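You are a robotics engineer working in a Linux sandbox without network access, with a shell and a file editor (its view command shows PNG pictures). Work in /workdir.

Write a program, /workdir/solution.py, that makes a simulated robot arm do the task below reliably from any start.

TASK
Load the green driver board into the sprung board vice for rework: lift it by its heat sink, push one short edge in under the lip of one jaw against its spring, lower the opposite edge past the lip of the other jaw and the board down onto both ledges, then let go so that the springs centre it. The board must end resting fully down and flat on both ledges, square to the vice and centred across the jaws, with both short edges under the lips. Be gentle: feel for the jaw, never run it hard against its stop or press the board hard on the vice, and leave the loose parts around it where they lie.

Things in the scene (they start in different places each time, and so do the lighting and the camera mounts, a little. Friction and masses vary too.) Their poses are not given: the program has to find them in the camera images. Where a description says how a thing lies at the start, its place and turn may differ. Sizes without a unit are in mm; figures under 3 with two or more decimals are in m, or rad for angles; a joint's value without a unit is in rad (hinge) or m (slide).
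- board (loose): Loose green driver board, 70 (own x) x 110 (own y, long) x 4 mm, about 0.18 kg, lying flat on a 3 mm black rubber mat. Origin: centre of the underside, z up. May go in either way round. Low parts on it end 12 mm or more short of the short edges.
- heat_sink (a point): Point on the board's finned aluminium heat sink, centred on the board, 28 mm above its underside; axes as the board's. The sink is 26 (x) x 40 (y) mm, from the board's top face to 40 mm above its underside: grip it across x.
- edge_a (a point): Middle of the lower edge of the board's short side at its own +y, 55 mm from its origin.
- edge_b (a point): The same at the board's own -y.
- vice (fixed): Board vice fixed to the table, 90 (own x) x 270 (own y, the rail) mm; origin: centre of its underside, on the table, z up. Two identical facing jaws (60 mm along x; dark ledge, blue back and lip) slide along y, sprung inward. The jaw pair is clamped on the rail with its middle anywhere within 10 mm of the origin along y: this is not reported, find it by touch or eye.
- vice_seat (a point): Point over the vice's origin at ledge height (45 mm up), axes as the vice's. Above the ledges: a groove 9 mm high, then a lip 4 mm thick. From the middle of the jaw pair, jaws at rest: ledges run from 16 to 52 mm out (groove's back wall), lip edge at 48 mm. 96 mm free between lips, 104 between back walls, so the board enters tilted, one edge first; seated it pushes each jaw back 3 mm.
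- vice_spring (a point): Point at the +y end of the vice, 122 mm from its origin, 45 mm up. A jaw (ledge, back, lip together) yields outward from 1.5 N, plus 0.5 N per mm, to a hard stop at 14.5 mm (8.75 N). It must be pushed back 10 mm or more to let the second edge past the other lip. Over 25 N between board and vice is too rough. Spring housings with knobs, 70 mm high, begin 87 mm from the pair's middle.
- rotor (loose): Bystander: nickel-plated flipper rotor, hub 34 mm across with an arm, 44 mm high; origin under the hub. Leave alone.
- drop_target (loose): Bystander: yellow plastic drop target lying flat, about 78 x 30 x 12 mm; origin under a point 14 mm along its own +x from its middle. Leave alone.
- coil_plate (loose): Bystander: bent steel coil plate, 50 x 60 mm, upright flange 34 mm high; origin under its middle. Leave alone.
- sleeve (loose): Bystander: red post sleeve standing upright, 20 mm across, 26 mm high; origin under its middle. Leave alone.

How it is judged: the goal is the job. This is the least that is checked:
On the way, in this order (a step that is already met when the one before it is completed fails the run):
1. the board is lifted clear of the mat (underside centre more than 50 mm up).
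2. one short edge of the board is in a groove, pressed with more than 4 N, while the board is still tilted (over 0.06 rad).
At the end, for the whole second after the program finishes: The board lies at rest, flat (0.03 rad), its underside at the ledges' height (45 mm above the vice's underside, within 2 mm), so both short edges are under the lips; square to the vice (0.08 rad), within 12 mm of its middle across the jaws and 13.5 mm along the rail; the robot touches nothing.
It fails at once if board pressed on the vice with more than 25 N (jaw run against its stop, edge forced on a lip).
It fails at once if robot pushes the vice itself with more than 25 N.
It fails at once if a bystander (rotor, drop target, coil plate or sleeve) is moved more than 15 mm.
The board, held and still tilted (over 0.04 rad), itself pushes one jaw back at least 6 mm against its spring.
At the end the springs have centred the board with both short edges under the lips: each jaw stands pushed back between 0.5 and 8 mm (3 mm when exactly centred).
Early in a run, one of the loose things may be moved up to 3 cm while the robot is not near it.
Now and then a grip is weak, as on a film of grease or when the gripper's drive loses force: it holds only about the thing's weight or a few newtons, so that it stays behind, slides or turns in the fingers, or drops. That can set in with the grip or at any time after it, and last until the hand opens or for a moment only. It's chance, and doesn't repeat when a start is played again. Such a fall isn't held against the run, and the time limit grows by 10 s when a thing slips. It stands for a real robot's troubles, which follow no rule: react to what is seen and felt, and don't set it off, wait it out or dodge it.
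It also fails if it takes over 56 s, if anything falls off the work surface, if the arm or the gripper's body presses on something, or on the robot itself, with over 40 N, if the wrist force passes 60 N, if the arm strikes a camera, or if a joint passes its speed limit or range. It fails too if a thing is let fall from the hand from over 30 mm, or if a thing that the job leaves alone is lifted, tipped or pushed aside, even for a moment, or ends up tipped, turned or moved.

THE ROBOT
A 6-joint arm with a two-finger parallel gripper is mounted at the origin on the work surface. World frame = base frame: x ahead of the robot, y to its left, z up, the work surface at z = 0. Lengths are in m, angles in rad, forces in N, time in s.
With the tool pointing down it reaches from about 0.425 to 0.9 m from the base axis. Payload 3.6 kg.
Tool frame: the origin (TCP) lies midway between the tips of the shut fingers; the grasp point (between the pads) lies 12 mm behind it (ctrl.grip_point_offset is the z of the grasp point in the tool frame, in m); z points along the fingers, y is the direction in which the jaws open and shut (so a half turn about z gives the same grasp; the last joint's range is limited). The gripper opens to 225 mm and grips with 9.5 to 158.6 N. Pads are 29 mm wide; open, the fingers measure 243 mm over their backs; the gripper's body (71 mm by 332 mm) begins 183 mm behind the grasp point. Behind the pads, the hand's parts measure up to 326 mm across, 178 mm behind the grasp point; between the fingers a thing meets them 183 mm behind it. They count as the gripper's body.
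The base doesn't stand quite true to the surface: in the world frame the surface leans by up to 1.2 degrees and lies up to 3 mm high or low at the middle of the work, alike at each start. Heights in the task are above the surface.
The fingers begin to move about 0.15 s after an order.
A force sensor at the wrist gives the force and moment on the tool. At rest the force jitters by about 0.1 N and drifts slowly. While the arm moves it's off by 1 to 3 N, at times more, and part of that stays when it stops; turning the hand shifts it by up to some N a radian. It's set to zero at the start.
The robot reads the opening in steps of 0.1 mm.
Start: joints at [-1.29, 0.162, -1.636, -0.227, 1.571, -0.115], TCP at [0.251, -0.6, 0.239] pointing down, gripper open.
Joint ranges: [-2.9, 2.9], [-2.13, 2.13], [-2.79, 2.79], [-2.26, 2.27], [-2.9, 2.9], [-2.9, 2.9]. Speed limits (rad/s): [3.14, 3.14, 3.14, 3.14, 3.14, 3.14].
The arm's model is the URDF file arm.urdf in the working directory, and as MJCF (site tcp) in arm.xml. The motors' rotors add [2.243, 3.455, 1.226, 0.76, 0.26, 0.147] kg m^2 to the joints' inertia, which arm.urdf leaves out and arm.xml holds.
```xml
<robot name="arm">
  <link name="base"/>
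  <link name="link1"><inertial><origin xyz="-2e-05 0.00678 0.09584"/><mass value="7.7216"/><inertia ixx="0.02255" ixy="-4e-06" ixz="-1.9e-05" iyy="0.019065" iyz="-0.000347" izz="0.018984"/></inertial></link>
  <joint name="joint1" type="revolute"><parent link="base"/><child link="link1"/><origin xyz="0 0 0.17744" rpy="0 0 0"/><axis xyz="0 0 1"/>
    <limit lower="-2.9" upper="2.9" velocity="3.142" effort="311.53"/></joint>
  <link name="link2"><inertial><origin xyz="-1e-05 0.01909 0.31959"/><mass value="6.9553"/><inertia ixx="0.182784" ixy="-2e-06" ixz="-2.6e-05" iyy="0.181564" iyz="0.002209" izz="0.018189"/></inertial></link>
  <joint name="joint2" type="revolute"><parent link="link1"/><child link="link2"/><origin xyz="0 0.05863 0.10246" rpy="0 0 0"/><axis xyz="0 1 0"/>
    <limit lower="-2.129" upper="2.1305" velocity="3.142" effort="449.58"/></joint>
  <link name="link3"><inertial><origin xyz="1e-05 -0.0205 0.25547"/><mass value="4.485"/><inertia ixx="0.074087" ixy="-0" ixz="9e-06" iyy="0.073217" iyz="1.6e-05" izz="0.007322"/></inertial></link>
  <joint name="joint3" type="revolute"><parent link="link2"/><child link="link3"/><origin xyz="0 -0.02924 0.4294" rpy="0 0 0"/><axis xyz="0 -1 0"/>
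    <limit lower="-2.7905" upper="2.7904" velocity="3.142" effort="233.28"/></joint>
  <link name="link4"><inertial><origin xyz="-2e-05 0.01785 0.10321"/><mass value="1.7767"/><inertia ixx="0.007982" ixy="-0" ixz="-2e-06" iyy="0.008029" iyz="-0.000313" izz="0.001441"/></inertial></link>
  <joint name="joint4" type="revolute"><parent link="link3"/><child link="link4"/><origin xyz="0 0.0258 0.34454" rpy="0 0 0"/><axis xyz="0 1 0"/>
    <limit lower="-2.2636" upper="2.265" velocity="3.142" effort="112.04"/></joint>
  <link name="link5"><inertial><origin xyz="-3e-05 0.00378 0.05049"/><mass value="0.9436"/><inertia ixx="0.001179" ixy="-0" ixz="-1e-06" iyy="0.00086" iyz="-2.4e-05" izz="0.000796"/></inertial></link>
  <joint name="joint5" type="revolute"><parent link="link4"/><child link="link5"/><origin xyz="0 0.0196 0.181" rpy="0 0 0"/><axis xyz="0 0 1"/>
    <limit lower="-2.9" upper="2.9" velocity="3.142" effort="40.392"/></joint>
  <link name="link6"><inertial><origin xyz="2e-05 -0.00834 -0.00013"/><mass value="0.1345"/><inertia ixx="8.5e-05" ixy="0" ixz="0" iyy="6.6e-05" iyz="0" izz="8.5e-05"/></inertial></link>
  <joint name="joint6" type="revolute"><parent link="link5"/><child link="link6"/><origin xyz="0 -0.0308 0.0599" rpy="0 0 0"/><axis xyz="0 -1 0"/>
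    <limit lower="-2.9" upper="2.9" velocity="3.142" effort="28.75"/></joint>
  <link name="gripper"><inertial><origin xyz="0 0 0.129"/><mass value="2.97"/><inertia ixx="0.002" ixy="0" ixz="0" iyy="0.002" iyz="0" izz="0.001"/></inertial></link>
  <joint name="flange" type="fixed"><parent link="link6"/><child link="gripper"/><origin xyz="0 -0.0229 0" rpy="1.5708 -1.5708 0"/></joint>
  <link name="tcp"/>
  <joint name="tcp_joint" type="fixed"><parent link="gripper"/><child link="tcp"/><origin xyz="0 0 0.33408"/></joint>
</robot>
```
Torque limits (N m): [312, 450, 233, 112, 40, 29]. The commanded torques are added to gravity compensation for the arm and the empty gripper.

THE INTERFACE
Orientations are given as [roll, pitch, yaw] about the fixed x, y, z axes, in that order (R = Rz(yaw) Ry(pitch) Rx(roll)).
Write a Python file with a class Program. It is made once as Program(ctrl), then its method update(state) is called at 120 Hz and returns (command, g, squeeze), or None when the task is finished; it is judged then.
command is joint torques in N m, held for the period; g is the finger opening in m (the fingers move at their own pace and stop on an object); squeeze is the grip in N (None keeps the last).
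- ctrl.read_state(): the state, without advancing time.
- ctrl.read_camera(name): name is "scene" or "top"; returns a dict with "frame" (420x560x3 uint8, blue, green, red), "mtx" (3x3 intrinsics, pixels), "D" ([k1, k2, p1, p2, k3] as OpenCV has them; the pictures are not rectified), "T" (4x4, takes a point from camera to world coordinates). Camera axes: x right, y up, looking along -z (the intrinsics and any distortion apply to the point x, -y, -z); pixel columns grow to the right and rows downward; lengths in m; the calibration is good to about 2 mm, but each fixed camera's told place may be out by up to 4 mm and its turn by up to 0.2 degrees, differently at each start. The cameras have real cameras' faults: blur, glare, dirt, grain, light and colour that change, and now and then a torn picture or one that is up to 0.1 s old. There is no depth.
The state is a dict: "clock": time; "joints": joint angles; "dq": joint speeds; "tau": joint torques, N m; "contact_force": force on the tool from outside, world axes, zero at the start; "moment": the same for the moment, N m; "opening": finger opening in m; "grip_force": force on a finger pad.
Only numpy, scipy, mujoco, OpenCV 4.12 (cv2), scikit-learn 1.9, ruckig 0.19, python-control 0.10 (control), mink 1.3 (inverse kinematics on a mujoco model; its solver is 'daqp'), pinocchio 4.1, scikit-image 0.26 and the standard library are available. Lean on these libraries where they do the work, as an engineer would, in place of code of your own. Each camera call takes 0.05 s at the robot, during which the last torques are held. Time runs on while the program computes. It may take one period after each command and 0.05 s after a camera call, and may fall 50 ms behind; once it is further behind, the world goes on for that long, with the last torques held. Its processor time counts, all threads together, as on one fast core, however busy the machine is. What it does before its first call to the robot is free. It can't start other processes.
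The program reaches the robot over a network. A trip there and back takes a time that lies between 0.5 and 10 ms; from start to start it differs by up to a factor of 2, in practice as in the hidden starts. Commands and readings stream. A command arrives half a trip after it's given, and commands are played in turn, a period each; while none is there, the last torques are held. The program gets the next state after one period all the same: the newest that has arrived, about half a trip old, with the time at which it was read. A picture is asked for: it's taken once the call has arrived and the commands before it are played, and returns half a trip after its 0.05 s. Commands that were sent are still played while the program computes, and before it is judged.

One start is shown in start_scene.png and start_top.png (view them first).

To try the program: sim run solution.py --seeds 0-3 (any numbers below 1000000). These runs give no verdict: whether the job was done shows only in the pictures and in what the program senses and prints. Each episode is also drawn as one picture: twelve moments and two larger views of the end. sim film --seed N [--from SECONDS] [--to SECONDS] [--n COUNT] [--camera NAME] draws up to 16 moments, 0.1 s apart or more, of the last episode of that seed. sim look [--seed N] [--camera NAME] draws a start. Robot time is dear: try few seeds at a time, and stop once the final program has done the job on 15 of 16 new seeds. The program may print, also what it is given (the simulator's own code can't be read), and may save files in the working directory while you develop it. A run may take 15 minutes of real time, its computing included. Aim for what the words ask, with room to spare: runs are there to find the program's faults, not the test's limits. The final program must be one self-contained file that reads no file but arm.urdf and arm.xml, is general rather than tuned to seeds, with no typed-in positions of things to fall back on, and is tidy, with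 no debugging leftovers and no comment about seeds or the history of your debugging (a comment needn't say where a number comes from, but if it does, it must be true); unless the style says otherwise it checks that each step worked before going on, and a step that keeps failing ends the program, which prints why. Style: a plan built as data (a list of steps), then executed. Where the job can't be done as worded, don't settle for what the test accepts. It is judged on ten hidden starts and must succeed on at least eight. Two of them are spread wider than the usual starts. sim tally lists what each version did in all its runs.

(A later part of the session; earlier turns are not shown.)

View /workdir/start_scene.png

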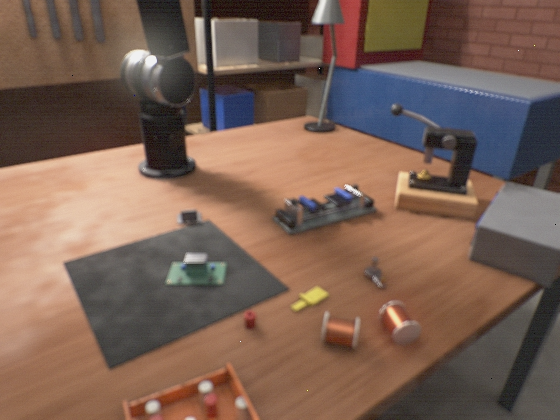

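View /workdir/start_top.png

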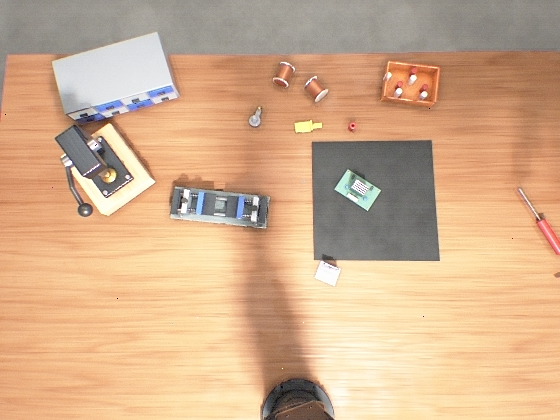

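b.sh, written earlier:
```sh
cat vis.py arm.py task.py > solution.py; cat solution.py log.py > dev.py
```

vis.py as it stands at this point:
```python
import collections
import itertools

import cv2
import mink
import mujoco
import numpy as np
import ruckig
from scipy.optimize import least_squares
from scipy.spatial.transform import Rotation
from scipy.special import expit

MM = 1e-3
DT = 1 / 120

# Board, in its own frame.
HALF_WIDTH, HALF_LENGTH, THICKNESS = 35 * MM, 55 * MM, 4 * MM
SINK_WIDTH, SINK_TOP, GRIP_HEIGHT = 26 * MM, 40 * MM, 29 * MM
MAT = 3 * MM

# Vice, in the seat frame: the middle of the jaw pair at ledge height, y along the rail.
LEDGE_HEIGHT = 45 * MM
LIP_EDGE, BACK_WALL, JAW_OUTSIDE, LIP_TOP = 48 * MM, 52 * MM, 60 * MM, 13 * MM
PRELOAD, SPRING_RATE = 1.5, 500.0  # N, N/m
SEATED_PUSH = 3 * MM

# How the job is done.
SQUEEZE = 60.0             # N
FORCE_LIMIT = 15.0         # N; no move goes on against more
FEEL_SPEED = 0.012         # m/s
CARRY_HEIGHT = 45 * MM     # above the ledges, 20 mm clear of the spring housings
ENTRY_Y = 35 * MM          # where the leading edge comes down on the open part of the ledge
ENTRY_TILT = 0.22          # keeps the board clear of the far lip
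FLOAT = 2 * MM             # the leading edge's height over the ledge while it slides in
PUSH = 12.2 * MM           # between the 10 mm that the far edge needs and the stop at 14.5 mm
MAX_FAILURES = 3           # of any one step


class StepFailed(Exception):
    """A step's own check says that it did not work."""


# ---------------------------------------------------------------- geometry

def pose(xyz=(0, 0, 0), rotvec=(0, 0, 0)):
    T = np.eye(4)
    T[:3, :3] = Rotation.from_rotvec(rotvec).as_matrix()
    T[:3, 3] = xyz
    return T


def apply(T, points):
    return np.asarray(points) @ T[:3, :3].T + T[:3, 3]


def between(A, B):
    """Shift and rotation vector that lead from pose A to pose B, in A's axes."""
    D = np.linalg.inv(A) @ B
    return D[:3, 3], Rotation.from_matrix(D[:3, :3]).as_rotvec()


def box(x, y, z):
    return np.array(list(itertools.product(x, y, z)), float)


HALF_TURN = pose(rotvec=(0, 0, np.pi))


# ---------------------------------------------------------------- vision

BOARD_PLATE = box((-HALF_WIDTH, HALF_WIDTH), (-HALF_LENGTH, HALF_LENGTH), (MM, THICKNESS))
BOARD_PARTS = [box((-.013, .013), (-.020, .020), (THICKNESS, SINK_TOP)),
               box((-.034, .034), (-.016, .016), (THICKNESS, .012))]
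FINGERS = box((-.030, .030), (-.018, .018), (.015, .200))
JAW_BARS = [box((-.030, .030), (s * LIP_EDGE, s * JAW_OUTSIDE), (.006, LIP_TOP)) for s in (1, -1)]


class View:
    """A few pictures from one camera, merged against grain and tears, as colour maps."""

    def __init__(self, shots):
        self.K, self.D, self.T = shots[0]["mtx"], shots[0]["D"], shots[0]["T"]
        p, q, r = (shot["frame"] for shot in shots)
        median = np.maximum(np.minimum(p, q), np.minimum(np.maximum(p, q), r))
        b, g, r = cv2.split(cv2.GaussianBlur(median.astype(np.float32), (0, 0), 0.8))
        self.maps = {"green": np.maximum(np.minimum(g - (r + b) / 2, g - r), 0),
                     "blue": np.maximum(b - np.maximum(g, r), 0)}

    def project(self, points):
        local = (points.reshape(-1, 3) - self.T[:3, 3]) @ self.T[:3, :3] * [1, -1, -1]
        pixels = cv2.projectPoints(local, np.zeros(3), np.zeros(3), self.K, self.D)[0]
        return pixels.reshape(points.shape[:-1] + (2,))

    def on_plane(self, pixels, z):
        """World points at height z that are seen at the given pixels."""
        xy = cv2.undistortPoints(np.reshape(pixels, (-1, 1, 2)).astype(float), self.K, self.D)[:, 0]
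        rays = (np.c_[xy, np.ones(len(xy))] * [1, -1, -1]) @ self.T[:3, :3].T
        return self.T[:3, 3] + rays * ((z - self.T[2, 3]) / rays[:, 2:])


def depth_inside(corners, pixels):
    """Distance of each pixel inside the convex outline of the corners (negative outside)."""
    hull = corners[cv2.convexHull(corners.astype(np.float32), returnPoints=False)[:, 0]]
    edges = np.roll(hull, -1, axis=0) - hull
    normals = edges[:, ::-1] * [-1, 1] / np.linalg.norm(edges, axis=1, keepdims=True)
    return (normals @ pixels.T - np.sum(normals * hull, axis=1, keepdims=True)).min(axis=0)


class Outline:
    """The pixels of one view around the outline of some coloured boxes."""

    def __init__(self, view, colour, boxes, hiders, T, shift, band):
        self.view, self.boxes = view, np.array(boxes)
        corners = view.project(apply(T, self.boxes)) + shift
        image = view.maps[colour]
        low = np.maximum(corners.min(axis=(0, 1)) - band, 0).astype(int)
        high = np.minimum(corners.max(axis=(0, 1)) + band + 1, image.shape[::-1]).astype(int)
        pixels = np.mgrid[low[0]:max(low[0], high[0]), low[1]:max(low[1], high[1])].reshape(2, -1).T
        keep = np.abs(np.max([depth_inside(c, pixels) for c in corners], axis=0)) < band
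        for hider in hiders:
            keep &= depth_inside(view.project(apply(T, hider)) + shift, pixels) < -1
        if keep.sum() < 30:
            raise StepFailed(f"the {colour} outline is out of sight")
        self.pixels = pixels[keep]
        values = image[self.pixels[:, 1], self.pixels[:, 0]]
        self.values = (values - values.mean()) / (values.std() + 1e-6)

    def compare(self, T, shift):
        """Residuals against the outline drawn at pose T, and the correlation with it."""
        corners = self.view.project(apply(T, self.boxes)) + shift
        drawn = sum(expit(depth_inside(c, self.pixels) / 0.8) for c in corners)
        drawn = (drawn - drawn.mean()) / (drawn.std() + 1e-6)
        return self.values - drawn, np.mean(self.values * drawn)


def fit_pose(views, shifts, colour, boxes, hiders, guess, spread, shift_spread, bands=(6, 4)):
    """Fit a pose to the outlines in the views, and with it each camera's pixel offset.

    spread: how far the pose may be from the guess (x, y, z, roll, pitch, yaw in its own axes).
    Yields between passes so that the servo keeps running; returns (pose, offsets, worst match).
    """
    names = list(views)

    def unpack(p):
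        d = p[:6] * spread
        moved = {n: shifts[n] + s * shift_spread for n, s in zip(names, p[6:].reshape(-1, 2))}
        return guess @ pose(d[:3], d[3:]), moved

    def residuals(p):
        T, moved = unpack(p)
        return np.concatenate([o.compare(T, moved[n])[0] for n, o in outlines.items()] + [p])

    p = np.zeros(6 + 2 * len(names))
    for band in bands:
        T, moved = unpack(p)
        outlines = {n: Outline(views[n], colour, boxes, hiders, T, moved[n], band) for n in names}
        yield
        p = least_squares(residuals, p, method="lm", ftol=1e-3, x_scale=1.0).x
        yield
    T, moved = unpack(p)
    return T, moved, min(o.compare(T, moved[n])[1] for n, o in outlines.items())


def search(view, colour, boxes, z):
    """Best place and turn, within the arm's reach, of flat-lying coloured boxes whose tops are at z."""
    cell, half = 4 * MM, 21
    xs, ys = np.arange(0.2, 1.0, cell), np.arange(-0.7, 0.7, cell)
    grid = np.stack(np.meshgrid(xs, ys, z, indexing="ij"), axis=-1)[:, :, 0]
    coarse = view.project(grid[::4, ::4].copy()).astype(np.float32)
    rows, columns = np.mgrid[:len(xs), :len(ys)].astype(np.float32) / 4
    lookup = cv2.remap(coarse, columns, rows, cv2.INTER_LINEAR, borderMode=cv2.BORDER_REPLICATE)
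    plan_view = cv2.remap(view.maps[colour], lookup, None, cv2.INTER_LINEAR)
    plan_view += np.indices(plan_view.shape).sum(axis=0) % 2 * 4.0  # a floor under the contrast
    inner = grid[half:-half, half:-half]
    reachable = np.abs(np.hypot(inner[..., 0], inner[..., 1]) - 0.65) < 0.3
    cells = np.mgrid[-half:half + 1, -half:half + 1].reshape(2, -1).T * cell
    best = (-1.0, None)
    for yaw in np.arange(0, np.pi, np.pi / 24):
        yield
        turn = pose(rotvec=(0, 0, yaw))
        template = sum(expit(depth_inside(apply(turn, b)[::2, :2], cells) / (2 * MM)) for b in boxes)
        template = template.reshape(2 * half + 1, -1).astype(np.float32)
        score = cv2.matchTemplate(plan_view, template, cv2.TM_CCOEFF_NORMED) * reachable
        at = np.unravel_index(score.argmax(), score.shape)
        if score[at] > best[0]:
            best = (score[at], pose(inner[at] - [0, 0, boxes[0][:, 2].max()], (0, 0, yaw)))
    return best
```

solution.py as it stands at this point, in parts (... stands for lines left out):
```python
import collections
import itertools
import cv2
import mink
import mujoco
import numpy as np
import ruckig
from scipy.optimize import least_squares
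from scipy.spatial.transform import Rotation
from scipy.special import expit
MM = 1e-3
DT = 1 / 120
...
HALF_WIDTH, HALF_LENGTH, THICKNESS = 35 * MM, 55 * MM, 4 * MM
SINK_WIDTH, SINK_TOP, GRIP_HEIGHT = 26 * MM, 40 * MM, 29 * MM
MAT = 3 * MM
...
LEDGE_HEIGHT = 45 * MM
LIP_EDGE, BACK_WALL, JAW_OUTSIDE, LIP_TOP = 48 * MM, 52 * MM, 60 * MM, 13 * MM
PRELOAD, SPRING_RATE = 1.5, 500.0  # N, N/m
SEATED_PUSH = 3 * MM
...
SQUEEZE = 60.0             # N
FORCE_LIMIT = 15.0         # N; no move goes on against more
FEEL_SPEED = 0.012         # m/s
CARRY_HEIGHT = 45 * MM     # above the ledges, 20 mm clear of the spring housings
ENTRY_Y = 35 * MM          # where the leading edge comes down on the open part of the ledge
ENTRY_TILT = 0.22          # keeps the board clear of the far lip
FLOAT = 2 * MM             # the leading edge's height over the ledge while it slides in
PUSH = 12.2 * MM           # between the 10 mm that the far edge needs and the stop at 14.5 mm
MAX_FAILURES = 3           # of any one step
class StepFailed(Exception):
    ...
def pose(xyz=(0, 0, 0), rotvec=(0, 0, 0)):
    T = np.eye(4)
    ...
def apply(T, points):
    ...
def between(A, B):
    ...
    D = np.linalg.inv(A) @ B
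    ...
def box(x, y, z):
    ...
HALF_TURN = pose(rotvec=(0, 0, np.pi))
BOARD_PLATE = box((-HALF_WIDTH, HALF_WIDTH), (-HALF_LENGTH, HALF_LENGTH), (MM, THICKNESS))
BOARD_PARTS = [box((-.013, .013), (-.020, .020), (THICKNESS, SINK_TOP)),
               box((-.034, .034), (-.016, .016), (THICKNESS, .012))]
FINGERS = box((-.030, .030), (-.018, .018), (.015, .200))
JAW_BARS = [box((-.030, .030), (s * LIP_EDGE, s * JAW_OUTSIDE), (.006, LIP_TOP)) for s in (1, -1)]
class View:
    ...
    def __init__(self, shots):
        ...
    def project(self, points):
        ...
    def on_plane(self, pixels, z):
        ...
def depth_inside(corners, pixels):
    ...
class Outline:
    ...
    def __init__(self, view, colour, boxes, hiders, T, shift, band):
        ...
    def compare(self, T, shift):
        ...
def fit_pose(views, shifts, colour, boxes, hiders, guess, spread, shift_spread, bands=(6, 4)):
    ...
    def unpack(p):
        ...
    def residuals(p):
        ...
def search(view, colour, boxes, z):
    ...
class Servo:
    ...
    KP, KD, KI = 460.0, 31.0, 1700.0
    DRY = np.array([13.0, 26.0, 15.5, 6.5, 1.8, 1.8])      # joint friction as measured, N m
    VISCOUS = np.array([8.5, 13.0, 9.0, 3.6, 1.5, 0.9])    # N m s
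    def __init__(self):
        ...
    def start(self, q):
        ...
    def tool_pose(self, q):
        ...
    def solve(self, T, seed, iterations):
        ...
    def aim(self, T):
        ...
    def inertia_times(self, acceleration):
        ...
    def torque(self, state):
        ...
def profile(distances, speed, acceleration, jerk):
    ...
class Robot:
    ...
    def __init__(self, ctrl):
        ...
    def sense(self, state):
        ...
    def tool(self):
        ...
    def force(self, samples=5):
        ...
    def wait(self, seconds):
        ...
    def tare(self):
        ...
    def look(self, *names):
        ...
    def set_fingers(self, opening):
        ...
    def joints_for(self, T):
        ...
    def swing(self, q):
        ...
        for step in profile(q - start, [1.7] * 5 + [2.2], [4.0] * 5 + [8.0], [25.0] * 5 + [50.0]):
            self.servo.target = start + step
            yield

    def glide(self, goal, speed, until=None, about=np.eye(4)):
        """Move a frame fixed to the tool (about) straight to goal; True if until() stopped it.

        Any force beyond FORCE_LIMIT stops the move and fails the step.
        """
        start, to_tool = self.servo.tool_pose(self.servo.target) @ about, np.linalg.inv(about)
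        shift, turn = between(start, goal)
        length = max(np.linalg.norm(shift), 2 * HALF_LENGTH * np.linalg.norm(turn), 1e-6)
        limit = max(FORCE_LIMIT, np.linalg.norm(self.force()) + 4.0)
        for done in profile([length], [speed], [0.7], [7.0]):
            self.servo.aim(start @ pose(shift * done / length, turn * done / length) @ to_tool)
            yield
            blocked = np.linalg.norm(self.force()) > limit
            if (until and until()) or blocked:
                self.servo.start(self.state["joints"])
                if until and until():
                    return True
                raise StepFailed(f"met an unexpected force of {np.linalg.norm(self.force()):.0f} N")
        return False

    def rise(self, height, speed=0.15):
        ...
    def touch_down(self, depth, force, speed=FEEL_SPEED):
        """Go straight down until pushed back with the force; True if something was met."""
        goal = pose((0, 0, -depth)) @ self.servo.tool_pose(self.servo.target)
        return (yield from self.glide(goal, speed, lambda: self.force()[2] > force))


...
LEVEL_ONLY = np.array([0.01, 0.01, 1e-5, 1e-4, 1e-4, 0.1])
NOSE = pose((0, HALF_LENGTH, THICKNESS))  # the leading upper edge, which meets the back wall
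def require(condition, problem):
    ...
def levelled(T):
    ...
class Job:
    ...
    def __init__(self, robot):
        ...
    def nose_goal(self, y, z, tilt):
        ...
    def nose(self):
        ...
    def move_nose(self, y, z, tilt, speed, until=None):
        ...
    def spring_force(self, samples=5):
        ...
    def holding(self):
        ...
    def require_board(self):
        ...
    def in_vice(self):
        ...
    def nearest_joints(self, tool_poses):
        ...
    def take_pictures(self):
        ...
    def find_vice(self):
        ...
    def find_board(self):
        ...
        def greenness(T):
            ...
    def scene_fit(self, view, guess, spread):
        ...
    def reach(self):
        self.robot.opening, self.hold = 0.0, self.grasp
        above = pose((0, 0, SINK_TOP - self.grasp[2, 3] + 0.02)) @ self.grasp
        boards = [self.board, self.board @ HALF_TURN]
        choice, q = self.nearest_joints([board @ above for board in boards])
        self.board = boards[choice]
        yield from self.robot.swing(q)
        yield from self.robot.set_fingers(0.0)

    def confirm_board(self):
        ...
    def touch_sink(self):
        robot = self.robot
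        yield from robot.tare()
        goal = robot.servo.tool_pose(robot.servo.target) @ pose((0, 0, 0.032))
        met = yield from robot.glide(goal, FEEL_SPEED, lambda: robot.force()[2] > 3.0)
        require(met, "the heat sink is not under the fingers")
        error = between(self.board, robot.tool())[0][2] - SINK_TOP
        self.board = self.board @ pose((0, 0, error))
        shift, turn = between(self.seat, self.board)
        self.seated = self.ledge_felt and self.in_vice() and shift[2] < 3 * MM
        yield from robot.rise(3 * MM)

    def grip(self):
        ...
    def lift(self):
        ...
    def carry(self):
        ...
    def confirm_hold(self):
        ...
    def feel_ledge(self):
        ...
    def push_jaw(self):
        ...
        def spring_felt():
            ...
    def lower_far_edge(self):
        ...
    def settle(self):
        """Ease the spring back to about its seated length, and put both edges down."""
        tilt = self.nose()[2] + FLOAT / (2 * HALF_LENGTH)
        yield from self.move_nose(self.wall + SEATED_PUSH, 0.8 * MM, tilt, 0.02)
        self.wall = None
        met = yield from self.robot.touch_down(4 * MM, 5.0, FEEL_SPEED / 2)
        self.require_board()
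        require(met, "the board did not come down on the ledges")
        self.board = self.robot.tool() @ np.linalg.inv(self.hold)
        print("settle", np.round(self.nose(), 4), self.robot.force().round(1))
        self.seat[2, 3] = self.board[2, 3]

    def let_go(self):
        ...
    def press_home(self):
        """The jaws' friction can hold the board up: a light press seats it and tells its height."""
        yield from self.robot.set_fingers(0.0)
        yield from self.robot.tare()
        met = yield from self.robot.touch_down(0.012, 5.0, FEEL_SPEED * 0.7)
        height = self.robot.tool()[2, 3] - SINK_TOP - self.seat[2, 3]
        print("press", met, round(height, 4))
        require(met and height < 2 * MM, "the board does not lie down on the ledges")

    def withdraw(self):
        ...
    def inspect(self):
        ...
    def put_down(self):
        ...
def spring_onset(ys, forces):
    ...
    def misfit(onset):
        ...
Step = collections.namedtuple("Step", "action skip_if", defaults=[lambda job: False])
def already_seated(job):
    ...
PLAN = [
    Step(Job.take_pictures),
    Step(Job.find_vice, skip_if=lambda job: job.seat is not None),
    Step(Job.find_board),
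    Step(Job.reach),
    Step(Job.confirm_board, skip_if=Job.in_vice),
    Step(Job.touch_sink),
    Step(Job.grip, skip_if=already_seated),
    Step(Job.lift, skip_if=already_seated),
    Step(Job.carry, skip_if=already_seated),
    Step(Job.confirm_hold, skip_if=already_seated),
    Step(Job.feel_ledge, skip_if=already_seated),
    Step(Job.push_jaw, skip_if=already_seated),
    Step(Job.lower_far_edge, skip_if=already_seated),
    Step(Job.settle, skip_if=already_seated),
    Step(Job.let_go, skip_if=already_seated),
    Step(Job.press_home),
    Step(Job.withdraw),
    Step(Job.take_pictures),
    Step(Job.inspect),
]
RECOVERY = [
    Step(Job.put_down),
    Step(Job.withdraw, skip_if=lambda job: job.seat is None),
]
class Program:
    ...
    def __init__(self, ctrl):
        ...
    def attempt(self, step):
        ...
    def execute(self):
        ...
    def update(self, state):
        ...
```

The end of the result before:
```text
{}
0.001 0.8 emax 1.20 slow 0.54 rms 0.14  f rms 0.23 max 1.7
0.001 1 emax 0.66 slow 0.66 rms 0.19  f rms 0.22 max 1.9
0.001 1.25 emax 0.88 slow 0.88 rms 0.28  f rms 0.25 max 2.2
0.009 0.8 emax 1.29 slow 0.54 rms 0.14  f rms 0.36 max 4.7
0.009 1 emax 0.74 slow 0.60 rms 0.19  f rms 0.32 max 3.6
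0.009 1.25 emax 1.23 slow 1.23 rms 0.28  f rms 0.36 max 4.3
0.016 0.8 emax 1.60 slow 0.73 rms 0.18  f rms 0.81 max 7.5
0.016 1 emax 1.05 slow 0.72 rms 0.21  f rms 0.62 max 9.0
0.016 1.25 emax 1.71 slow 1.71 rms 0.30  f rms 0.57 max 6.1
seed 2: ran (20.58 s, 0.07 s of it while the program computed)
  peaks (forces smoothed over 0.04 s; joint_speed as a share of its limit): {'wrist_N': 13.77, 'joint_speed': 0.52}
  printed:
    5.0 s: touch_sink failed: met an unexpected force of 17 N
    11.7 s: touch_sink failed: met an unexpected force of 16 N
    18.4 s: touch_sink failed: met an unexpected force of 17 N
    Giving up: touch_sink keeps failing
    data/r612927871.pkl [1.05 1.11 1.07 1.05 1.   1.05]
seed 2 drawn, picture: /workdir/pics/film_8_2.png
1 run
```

```bash
cd /workdir; python pl.py data/r612927871.pkl 0 9
```

View /workdir/a.png

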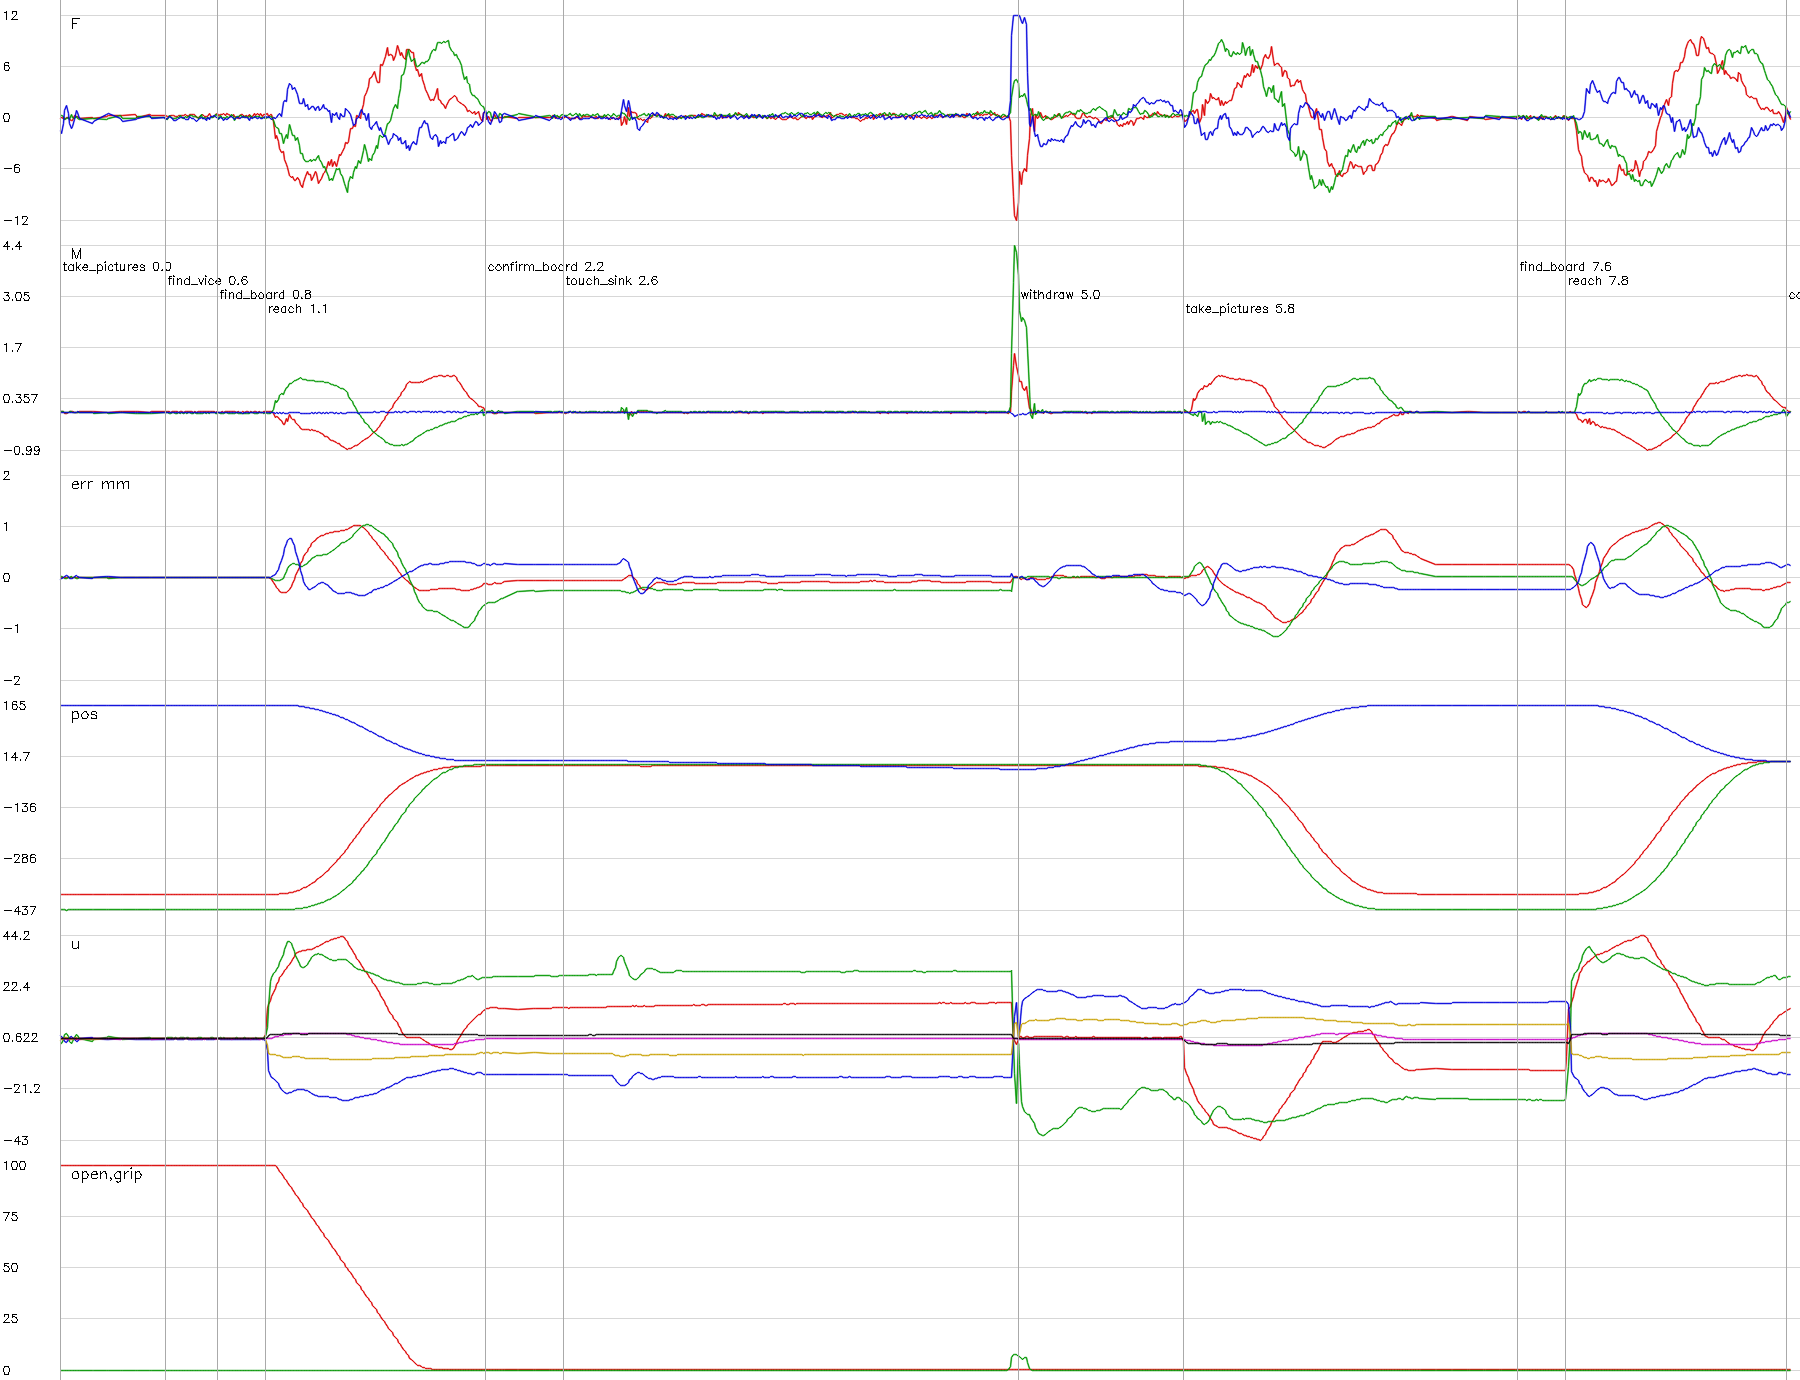

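```bash
cd /workdir; python - <<'E'
s=open('task.py').read()
s=s.replace("""        limit = max(FORCE_LIMIT, np.linalg.norm(self.force()) + 4.0)
""","""        heading = (goal @ to_tool - start @ to_tool)[:3, 3]
""").replace("blocked = np.linalg.norm(self.force()) > limit","blocked = np.linalg.norm(self.force()) > FORCE_LIMIT and self.force() @ heading < 0")
s=s.replace("Any force beyond","A resisting force beyond")
s=s.replace("self.grasp[2, 3] + 0.02))","self.grasp[2, 3] + 0.012))").replace("pose((0, 0, 0.032))","pose((0, 0, 0.026))")
s=s.replace("robot.glide(goal, FEEL_SPEED, lambda: robot.force()[2] > 3.0)","robot.glide(goal, TAP_SPEED, lambda: robot.force(3)[2] > 2.5)")
s=s.replace("touch_down(0.012, 5.0, FEEL_SPEED * 0.7)","touch_down(0.012, 4.0, TAP_SPEED * 0.6)").replace("touch_down(4 * MM, 5.0, FEEL_SPEED / 2)","touch_down(4 * MM, 4.0, TAP_SPEED * 0.6)")
s=s.replace("lambda: self.force()[2] > force","lambda: self.force(3)[2] > force").replace("+ 5 * MM)\n\n    def press","+ 3.5 * MM)\n\n    def press")
s=s.replace("        self.board = self.board @ pose((0, 0, error))\n","        print('sink', round(error, 4))\n        self.board = self.board @ pose((0, 0, error))\n")
open('task.py','w').write(s)
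s=open('vis.py').read()
s=s.replace("CARRY_HEIGHT =","TAP_SPEED = 0.007          # m/s, for contacts that have no give\nCARRY_HEIGHT =")
open('vis.py','w').write(s)
E
sh b.sh; sim run dev.py --seeds 2 | tee o.txt; python pl.py $(grep -o 'data/r[0-9]*.pkl' o.txt) 4 24
```

View /workdir/a.png

```text
seed 2: ran (25.73 s, 0.11 s of it while the program computed)
  peaks (forces smoothed over 0.04 s; joint_speed as a share of its limit): {'wrist_N': 39.2, 'joint_speed': 0.84}
  printed:
    sink -0.0042
    hold [ 0.     -0.0014  0.0033] [0.04 0.   0.  ] 0.73
    ledge -0.0024
    wall 0.0523 1.88 0.0048
    spring 7.41
    far True [ 0.0623  0.002  -0.0273] [-1.3  5.7  5.9]
    settle [ 0.0554  0.0007 -0.0102] [-2.3  0.2  4.1]
    press True -0.0004
    inspect [ 0.0003 -0.001  -0.002 ] [0.035 0.08  0.012]
    24.3 s: the board is seated in the vice
    data/r684092799.pkl [0.95 1.06 1.07 1.03 1.28 1.03]
seed 2 drawn, picture: /workdir/pics/film_9_2.png
1 run
```

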